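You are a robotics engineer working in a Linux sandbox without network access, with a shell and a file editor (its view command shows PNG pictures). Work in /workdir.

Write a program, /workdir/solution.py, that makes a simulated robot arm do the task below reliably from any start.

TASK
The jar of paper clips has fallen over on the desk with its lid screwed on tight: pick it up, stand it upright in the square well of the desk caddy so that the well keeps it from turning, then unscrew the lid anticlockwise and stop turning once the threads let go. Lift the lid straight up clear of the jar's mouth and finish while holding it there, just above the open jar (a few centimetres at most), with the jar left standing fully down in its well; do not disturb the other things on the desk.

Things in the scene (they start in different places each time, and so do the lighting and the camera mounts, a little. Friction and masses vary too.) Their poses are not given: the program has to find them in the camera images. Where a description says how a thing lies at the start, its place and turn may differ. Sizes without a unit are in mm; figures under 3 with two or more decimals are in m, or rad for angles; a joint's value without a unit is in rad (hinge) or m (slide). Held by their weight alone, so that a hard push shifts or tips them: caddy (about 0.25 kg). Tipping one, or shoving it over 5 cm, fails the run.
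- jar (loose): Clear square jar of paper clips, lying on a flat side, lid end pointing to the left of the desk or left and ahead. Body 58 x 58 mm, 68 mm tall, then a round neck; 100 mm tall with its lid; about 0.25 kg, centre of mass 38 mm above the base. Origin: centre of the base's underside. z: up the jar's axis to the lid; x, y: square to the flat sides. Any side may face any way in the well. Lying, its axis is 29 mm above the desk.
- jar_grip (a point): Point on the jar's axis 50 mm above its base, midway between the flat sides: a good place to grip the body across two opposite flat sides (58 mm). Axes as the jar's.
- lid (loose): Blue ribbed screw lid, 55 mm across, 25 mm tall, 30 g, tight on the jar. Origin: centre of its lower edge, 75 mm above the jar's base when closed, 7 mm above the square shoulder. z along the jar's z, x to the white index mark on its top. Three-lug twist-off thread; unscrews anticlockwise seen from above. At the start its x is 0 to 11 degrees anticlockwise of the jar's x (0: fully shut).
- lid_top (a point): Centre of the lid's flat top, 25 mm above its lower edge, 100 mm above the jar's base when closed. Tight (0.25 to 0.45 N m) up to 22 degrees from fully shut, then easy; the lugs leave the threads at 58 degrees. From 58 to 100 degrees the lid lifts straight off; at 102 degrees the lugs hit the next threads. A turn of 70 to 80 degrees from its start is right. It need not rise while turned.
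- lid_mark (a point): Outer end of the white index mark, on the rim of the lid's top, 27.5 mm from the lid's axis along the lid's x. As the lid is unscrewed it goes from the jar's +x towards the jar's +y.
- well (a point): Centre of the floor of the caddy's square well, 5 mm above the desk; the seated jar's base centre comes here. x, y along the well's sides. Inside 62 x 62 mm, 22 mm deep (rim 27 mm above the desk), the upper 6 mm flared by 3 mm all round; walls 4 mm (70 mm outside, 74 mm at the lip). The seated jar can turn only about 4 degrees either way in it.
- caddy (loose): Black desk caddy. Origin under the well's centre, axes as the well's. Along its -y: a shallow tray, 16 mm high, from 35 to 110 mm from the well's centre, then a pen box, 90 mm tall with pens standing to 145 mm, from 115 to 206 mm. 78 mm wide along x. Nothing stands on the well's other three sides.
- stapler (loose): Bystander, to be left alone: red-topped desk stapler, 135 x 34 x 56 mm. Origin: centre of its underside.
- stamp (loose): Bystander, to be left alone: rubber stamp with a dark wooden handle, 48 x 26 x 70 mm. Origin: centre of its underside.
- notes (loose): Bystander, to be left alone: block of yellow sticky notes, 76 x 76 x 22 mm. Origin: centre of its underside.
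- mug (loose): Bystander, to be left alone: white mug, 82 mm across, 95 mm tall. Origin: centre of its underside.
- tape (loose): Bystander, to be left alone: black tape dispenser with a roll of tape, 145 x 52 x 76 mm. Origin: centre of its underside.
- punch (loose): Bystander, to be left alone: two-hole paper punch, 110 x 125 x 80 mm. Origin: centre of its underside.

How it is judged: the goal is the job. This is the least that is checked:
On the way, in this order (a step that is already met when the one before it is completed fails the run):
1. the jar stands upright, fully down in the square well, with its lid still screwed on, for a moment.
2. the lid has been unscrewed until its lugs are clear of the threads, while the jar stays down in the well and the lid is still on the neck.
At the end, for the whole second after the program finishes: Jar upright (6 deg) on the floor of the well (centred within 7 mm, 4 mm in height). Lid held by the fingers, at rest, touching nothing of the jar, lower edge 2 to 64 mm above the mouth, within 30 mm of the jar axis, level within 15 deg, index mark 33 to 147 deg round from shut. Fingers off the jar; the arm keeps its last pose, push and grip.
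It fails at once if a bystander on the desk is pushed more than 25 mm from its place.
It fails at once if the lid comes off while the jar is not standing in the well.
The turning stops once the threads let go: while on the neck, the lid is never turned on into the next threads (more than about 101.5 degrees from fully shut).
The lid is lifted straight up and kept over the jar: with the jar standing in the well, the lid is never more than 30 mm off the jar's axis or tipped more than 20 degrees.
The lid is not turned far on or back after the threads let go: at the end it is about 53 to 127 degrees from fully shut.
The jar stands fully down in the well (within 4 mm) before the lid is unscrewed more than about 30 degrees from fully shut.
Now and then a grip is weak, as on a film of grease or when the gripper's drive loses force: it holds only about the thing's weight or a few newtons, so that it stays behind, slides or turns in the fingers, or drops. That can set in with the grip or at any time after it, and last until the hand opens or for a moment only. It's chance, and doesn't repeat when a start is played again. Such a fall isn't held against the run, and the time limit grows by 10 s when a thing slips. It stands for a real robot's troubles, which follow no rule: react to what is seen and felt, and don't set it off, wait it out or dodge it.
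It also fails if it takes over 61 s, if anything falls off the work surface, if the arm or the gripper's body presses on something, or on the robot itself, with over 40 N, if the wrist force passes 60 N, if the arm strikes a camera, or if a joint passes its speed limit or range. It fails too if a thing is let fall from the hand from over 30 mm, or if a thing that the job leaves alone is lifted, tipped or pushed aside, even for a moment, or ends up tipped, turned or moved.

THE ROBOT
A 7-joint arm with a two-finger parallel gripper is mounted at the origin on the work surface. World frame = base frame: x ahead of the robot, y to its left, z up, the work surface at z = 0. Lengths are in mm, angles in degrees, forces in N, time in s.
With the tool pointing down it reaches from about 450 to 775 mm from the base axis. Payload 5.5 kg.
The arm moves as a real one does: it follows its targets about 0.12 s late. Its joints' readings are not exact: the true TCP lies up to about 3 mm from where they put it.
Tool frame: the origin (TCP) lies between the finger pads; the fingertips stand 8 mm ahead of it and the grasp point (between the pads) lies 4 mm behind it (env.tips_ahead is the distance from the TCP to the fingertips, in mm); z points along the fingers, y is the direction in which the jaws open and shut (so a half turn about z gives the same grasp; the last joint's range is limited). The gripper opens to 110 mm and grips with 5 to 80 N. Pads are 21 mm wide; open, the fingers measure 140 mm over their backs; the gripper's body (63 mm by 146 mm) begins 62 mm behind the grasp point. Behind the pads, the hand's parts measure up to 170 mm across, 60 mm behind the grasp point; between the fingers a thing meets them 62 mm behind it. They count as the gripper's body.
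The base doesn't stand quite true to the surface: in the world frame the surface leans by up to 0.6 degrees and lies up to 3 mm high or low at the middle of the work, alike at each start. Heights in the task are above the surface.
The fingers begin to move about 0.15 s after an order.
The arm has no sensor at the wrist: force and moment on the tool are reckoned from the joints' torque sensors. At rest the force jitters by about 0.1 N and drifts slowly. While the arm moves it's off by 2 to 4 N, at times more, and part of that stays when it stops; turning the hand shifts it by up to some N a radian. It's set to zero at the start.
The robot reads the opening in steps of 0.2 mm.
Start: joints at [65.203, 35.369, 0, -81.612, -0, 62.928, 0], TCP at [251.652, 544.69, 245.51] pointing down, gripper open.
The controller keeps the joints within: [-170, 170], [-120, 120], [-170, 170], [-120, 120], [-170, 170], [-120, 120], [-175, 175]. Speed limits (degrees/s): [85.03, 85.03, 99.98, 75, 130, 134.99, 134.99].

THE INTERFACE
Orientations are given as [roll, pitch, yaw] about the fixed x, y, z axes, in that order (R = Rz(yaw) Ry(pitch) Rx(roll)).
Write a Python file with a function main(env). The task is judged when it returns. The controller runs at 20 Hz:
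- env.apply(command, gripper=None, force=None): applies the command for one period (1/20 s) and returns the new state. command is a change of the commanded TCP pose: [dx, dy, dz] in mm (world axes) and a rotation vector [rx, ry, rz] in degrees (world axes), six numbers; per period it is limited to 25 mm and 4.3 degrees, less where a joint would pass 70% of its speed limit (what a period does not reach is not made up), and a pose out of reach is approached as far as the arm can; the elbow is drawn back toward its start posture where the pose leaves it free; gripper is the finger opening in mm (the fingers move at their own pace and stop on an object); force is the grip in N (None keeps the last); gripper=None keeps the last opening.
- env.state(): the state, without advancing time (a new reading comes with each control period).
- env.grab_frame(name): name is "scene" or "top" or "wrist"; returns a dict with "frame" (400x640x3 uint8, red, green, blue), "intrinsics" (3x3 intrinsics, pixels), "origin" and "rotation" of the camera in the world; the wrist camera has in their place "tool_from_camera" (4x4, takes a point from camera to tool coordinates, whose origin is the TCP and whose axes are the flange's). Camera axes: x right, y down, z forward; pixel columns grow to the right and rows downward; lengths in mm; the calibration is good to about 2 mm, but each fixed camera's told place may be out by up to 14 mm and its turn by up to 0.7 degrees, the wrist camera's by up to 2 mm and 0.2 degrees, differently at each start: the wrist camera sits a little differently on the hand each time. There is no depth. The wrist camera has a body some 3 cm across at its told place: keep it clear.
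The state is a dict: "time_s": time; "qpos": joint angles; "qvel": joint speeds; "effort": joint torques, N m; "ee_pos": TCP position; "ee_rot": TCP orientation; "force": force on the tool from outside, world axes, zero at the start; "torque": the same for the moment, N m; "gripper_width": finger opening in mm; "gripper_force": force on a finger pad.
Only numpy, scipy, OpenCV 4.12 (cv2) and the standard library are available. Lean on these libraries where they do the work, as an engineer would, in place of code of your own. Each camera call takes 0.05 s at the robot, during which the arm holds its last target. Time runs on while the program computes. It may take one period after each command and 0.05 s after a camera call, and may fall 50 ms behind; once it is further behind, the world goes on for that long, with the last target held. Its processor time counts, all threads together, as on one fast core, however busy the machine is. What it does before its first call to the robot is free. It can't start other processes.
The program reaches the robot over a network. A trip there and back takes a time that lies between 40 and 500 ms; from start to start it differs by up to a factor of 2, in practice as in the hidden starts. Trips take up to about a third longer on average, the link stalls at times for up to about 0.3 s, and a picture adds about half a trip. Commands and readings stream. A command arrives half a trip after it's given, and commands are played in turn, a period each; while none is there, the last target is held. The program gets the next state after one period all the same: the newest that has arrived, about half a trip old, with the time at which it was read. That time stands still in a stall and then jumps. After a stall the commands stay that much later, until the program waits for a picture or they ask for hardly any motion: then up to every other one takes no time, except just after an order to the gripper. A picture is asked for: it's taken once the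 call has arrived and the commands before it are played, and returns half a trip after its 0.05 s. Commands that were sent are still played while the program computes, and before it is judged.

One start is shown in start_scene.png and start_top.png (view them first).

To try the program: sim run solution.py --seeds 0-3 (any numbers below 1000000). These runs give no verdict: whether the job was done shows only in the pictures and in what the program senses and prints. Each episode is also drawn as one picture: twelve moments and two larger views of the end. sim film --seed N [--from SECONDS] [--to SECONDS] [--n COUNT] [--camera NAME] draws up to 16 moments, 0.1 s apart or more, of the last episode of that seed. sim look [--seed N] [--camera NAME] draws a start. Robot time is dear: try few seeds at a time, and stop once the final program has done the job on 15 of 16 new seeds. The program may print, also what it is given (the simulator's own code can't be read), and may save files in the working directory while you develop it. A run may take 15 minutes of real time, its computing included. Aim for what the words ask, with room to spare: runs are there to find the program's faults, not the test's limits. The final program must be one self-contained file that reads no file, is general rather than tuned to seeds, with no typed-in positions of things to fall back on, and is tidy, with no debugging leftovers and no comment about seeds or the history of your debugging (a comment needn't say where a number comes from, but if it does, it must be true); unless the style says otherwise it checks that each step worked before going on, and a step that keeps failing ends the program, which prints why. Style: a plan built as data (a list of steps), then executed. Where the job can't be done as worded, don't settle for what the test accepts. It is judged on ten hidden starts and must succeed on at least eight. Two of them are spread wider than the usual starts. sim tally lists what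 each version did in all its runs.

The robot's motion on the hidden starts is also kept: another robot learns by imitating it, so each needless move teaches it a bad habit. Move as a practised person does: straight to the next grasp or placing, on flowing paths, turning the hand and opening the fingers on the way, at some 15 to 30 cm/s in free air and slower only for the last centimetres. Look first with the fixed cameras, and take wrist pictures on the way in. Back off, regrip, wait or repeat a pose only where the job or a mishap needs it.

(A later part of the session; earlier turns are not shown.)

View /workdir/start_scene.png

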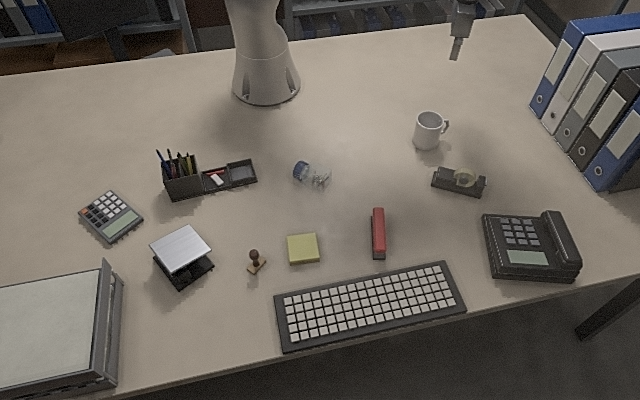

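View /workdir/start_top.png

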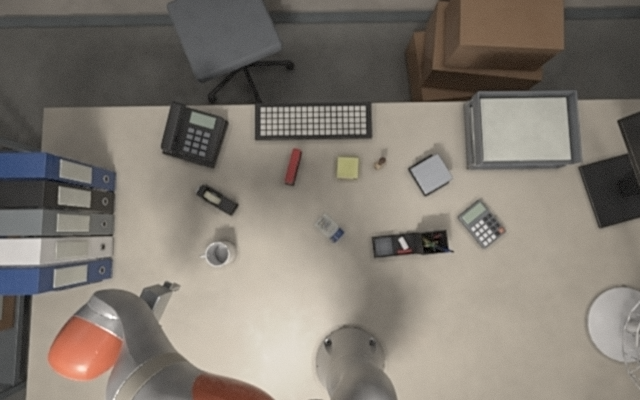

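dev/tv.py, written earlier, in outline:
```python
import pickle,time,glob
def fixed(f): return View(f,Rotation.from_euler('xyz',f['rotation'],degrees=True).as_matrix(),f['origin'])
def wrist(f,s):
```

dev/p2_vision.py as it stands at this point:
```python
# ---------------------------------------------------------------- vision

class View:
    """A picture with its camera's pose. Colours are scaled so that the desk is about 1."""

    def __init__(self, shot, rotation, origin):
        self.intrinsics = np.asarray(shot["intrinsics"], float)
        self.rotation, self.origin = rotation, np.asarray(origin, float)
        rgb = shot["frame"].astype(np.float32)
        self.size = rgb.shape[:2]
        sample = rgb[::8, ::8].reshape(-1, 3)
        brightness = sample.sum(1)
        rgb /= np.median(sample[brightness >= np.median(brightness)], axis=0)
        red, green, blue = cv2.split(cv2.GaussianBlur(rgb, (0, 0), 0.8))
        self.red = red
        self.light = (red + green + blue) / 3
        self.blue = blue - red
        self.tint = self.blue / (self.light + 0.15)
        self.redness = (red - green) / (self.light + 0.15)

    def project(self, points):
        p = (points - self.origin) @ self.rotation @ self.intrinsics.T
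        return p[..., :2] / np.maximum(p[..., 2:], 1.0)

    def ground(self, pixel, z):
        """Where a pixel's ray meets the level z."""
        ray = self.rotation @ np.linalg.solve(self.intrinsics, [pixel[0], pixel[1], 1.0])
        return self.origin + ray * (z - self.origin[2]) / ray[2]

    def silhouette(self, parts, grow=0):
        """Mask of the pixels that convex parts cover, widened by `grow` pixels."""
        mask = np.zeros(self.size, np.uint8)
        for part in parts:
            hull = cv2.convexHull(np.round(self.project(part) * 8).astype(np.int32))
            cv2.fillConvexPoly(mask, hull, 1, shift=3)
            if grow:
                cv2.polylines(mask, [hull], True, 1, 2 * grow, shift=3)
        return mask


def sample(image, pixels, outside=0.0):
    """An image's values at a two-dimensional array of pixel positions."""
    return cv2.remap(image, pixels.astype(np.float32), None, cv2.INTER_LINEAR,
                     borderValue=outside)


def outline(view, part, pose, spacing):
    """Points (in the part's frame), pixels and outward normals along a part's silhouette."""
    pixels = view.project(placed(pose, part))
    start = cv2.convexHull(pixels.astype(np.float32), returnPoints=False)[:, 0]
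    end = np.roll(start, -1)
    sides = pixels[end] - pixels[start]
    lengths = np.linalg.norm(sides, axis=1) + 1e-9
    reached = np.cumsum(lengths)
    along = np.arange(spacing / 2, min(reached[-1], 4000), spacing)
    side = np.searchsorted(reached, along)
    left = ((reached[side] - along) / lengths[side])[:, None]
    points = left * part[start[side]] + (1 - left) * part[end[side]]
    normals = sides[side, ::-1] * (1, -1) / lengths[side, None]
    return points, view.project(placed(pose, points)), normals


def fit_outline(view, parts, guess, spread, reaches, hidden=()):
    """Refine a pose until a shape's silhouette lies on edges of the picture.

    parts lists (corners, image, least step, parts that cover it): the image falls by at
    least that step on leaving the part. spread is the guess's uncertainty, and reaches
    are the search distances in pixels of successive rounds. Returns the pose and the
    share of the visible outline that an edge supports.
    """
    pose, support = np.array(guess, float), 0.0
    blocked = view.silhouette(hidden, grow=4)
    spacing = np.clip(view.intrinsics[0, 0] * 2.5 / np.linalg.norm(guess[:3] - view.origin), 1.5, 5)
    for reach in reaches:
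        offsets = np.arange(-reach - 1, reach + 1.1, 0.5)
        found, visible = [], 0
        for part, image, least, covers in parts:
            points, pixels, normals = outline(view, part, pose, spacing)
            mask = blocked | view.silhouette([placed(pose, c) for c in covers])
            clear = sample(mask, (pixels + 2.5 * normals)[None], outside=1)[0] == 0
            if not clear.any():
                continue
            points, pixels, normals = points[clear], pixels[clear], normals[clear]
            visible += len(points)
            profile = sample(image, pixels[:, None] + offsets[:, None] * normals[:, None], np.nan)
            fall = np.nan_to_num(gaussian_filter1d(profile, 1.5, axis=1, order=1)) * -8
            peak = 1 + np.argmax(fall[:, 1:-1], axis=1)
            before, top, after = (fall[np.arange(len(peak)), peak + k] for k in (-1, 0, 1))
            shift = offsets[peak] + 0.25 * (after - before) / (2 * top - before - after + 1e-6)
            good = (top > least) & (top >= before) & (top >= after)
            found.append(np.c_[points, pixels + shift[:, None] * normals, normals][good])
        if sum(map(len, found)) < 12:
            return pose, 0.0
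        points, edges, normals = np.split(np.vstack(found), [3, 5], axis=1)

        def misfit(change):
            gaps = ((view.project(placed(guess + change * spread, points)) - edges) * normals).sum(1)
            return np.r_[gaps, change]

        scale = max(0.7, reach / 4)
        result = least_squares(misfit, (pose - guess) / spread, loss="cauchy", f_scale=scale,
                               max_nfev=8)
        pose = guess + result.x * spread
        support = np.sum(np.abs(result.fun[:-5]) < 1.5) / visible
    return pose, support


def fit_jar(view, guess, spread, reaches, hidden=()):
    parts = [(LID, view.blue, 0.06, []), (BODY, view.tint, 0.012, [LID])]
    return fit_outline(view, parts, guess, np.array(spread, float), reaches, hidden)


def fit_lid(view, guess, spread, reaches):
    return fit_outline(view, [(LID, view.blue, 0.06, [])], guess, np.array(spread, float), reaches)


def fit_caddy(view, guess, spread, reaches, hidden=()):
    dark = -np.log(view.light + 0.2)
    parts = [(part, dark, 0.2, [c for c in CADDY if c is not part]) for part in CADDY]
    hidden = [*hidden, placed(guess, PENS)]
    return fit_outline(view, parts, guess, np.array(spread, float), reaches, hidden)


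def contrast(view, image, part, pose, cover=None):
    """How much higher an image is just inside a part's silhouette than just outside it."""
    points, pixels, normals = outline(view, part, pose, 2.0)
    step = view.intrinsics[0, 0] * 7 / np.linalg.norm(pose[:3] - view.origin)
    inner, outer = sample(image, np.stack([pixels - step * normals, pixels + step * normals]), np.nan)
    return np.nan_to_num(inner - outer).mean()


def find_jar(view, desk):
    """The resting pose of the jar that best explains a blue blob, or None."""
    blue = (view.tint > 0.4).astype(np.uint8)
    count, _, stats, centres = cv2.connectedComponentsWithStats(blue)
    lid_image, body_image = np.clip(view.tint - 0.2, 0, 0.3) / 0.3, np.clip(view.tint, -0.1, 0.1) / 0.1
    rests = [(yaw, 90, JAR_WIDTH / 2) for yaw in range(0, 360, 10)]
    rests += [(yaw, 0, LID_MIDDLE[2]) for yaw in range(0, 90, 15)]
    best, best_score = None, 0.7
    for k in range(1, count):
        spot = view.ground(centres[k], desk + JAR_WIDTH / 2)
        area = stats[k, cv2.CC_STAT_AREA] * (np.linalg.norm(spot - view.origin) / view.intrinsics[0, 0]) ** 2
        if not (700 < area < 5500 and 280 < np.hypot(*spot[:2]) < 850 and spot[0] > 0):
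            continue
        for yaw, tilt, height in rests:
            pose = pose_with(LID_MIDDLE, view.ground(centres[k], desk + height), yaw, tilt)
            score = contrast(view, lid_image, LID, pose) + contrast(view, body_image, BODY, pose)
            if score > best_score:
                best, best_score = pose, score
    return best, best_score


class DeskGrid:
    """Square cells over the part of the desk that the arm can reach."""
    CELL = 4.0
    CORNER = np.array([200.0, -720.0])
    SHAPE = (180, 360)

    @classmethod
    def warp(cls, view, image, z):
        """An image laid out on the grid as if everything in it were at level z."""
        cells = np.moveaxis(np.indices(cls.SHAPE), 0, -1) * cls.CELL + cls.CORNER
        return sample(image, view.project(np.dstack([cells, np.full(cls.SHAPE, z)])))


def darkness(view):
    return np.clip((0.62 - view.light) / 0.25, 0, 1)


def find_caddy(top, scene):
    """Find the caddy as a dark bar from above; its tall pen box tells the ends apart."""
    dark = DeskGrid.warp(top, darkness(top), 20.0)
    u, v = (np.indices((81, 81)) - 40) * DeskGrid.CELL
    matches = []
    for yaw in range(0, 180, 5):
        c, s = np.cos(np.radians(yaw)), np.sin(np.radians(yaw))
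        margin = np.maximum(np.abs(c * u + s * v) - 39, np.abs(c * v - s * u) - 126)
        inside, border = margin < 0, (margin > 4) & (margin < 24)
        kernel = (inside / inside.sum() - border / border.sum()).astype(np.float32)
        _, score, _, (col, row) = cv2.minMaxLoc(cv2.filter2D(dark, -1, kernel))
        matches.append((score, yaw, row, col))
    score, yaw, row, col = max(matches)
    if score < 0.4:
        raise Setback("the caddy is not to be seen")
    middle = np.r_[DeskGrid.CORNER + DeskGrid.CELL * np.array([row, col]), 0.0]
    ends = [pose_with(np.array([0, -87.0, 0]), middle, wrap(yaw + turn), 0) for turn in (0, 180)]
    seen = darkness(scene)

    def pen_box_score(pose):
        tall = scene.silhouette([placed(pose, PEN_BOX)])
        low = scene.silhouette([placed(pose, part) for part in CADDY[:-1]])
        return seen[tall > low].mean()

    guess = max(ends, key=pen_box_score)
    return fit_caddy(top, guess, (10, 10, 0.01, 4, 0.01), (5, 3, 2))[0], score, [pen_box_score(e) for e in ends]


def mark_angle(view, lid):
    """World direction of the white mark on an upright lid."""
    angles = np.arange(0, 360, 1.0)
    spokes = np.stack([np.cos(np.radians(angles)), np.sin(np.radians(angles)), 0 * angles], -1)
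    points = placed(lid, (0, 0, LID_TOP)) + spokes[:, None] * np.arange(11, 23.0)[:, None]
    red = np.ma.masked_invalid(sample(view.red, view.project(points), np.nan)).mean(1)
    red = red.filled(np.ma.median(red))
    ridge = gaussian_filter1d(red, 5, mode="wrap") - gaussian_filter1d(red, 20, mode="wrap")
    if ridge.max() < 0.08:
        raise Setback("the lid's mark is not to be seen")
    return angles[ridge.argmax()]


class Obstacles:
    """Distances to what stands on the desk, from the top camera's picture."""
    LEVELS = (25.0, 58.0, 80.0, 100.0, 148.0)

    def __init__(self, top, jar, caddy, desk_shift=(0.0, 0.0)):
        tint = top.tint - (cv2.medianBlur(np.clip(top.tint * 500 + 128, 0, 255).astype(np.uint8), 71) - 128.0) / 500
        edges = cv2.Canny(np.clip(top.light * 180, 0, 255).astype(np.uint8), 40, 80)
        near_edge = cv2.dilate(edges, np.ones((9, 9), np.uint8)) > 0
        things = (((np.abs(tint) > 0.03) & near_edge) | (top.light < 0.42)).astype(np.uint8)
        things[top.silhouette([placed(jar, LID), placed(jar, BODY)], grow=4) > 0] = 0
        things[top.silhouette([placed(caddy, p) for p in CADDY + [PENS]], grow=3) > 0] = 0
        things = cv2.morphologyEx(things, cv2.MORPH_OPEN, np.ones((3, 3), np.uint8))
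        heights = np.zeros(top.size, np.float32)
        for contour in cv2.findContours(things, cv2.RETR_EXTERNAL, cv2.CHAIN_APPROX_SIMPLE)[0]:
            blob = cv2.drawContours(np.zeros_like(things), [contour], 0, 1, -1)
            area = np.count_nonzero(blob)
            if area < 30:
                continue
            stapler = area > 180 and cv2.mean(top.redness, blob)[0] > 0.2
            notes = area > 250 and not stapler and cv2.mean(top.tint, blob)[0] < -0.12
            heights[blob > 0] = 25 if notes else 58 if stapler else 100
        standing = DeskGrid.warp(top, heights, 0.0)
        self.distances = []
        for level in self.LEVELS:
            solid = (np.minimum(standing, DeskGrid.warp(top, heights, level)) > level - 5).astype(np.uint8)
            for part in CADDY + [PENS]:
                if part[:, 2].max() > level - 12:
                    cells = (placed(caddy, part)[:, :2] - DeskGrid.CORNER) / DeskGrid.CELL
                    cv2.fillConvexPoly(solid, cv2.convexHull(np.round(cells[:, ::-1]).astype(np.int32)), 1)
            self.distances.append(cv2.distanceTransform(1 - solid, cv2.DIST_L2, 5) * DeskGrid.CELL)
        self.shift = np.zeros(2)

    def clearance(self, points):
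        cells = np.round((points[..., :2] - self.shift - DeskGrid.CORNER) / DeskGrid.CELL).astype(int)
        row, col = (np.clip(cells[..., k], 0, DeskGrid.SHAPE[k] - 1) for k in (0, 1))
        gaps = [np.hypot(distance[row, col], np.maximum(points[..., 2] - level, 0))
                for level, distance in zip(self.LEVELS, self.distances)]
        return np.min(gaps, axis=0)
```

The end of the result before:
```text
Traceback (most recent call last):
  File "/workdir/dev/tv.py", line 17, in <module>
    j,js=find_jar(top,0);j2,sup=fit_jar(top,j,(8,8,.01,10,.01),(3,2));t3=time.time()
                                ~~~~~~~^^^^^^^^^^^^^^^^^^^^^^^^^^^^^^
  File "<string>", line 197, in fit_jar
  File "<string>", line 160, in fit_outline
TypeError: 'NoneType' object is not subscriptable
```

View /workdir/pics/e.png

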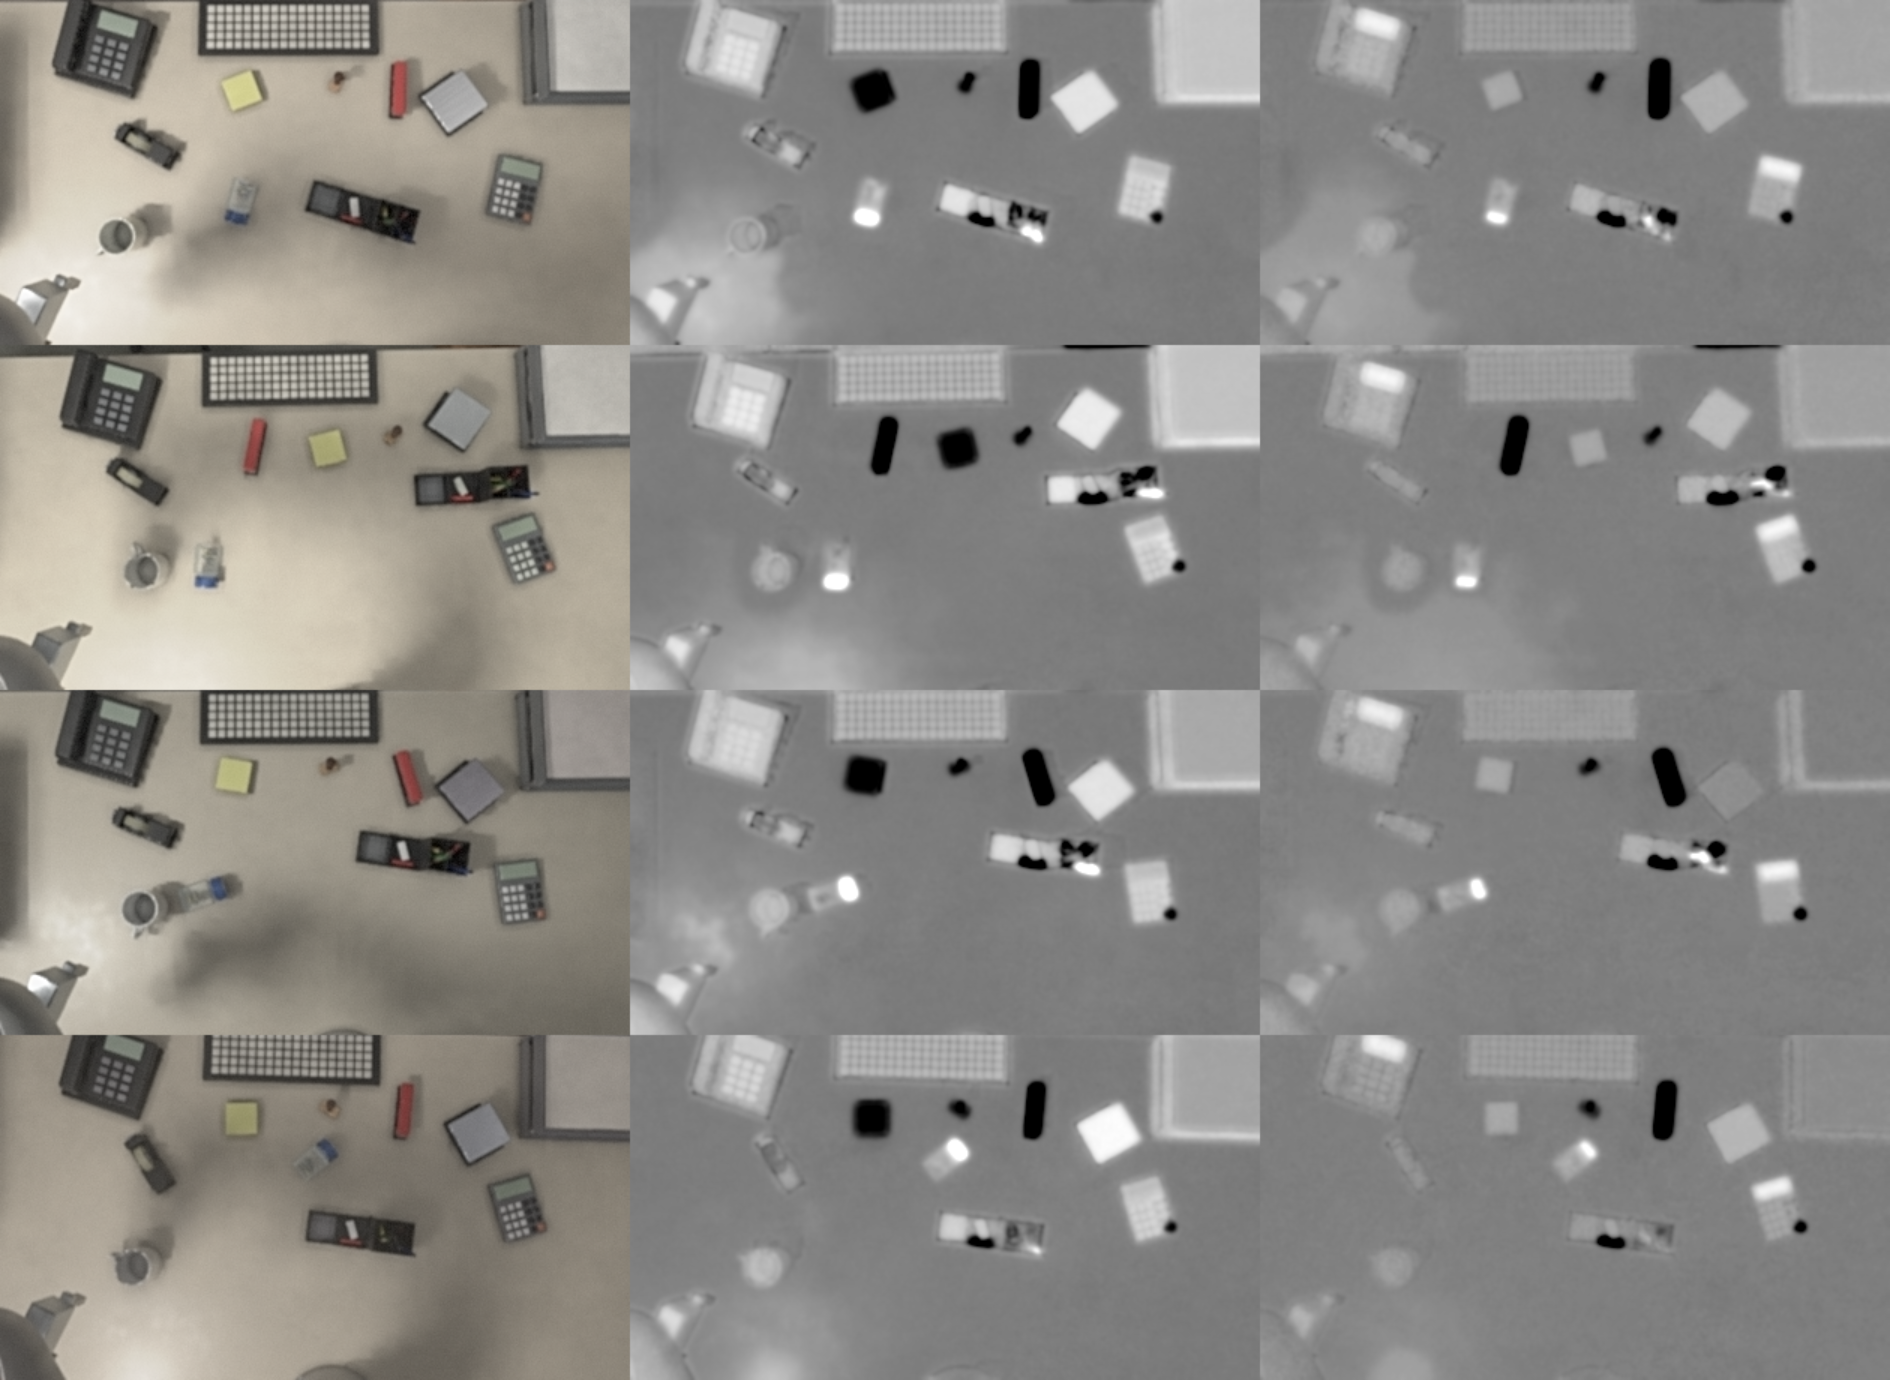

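```bash
cd /workdir; cat > dev/t2.py <<'E'
from tv import *
for k in (0,4,8):
    d=pickle.load(open(f'data/start{k}.pkl','rb'));top=fixed(d['top'])
    n,_,st,c=cv2.connectedComponentsWithStats((top.tint>.4).astype(np.uint8))
    for i in range(1,n):
        g=top.ground(c[i],29)
        if abs(g[1])<500 and g[0]>300: print(k,st[i],g)
    y,x=np.unravel_index(np.argmax(top.tint[150:280,200:350]),(130,150));print(np.round(100*top.tint[150+y-8:150+y+9:2,200+x-12:200+x+13:2]))
E
PYTHONPATH=dev python3 dev/t2.py
```

```text
Traceback (most recent call last):
  File "/workdir/dev/t2.py", line 1, in <module>
    from tv import *
  File "/workdir/dev/tv.py", line 2, in <module>
    exec(open('dev/p1_head.py').read()+open('dev/p2_vision.py').read())
    ~~~~^^^^^^^^^^^^^^^^^^^^^^^^^^^^^^^^^^^^^^^^^^^^^^^^^^^^^^^^^^^^^^^
  File "<string>", line 13, in <module>
ModuleNotFoundError: No module named 'cv2'
```

```bash
cd /workdir; python3 dev/t2.py
```

```text
0 [274 243   7   4  17] [426.7 244.7  29. ]
[[ 1.  1.  4.  7.  8.  8.  8.  8.  7.  7.  6.  3.  1.]
 [ 1.  2.  6. 11. 14. 14. 13. 11. 10.  8.  6.  3.  1.]
 [ 1.  4. 11. 23. 29. 26. 22. 18. 15. 11.  6.  2.  0.]
 [ 1.  6. 17. 33. 40. 39. 37. 33. 26. 18.  8.  2.  1.]
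 [ 2.  6. 17. 32. 39. 42. 44. 42. 35. 23. 10.  3.  0.]
 [ 1.  4. 10. 19. 25. 33. 37. 37. 30. 18.  8.  2.  0.]
 [ 0.  2.  4.  7. 11. 15. 18. 19. 16. 10.  4.  1.  0.]
 [ 0.  1.  1.  2.  3.  5.  6.  7.  6.  4.  2.  1.  0.]
 [ 0.  0.  0.  1.  1.  1.  1.  2.  2.  1.  1.  0.  0.]]
4 [327 206   4   5  13] [558.2  63.7  29. ]
[[-1. -1. -1.  0.  2.  3.  3.  1. -1. -1. -1. -1. -1.]
 [-1. -1.  1.  4.  9. 13. 11.  5.  1. -0. -1. -1. -1.]
 [-0.  1.  3. 10. 23. 33. 27. 13.  4. -0. -1. -1. -1.]
 [ 1.  2.  5. 13. 29. 41. 39. 25. 10.  1. -2. -2. -1.]
 [ 2.  2.  5. 10. 23. 39. 43. 34. 17.  5. -0. -1. -2.]
 [ 2.  2.  4.  8. 17. 32. 41. 37. 23.  9.  1. -1. -1.]
 [ 2.  3.  3.  6. 12. 23. 35. 37. 27. 11.  2. -1. -1.]
 [ 3.  3.  3.  5.  8. 15. 26. 29. 21.  9.  1. -1. -1.]
 [ 3.  4.  3.  4.  6.  9. 13. 13.  9.  4. -0. -1. -2.]]
8 [255 194  11   5  36] [581.1 331.8  29. ]
[[-0. -0.  0.  0.  0.  1.  1.  2.  2.  3.  3.  2.  1.]
 [ 0. -0.  0.  1.  1.  3.  5.  7.  9. 10.  9.  6.  3.]
 [-0.  0.  0.  2.  5. 10. 16. 20. 24. 28. 24. 13.  5.]
 [-0.  0.  1.  4. 12. 25. 35. 39. 43. 45. 39. 21.  7.]
 [ 0.  0.  1.  6. 19. 40. 47. 47. 46. 45. 39. 22.  8.]
 [ 0.  0.  1.  6. 18. 38. 42. 39. 35. 32. 26. 16.  7.]
 [ 0.  0.  1.  4. 12. 25. 27. 24. 21. 18. 15. 11.  6.]
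 [ 0.  0.  0.  3.  7. 13. 15. 14. 13. 12. 10.  8.  5.]
 [ 0.  0.  1.  2.  4.  8. 10. 10.  9.  8.  7.  7.  5.]]
```

```bash
cd /workdir; sed -i 's/view.tint > 0.4/view.tint > 0.24/; s/np.clip(view.tint - 0.2, 0, 0.3) \/ 0.3/np.clip(view.tint - 0.15, 0, 0.2) \/ 0.2/; s/best, best_score = None, 0.7/best, best_score = None, 0.3/' dev/p2_vision.py; python3 dev/tv.py
```

View /workdir/pics/e.png

```text
0 [465.9  37.8   0.  -17.6   0. ] 0.79 [0.44999998807907104, 0.8799999952316284] [509.6 215.1  29.  160.   90. ] 0.80 [509.9 215.7  29.  158.7  90. ] 0.83 (None, 0.3) [ 13.6 106.5  21.4  29.7]
1 [ 578.8 -201.    -0.     2.5   -0. ] 0.74 [0.7599999904632568, 0.0] [456.7 343.7  29.  180.   90. ] 0.76 [457.  344.8  29.  183.8  90. ] 0.79 (array([ 570.2, -417.8,    0. ,   30. ,    0. ]), np.float32(0.4827435)) [  9.4 105.3  18.8  25.2]
2 [ 590.9 -270.7    0.     4.8   -0. ] 0.70 [0.5400000214576721, 0.029999999329447746] [413.6 182.4  29.  310.   90. ] 0.66 [411.1 179.5  29.  313.2  90. ] 0.89 (array([413.4, 193.3,  29. , 310. ,  90. ]), np.float32(1.1595007)) [  6.9 106.3  18.4  28.2]
3 [453.4 -51.    0.    9.7   0. ] 0.68 [0.8199999928474426, 0.23999999463558197] [530.4  28.3  29.  110.   90. ] 0.71 [531.7  30.   29.  110.5  90. ] 0.96 (array([480.1,  27.2,  29. ,  90. ,  90. ]), np.float32(0.47750977)) [  5.6 103.8  18.2  26.1]
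4 [ 446.7 -150.    -0.    -3.9    0. ] 0.67 [0.27000001072883606, 0.3499999940395355] [511.1 137.7  29.  300.   90. ] 0.64 [518.1 142.9  29.  291.3  90. ] 0.85 (array([507.7, 159.2,  29. , 290. ,  90. ]), np.float32(0.9484752)) [  6.4 105.9  19.4  27.7]
Traceback (most recent call last):
  File "/workdir/dev/tv.py", line 17, in <module>
    j,js=find_jar(top,0);j2,sup=fit_jar(top,j,(8,8,.01,10,.01),(3,2));t3=time.time()
                                ~~~~~~~^^^^^^^^^^^^^^^^^^^^^^^^^^^^^^
  File "<string>", line 197, in fit_jar
  File "<string>", line 160, in fit_outline
TypeError: 'NoneType' object is not subscriptable
```

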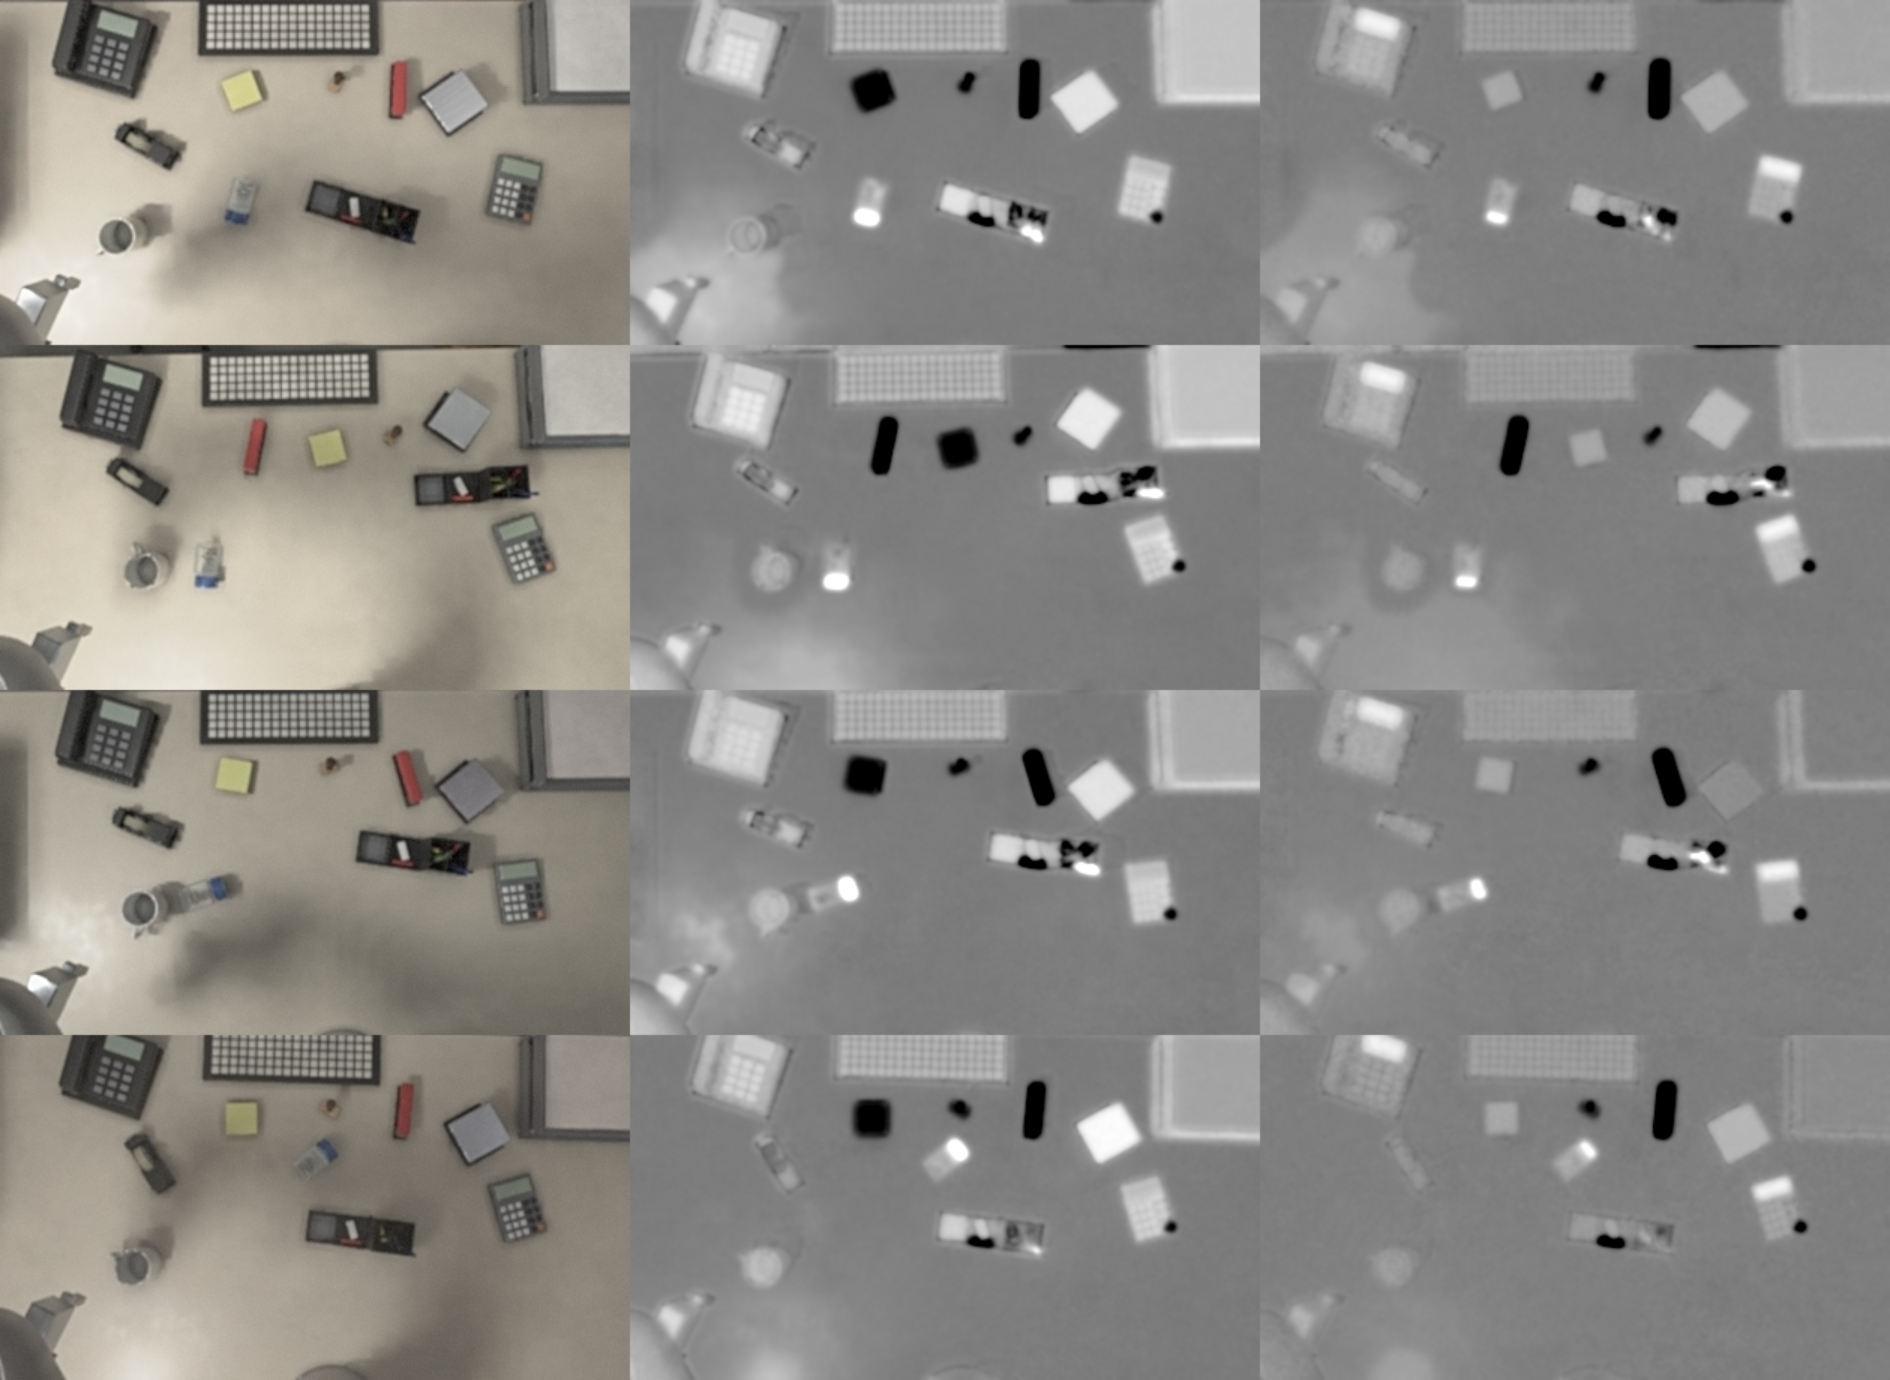

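```bash
cd /workdir; cat > dev/t2.py <<'E'
from tv import *
out=[]
for k in (0,2,4,5):
    d=pickle.load(open(f'data/start{k}.pkl','rb'));top=fixed(d['top']);sc=fixed(d['scene'])
    c=find_caddy(top,sc)[0]
    im=d['scene']['frame'][...,::-1].copy();draw(im,sc,[placed(c,p) for p in CADDY],(0,255,0))
    g=lambda x:cv2.cvtColor(np.clip(x*255,0,255).astype(np.uint8),8)
    out.append(np.hstack([im,g(darkness(sc)),g(top.tint*2+.2)]))
cv2.imwrite('pics/e.png',np.vstack(out))
E
python3 dev/t2.py
```

View /workdir/pics/e.png

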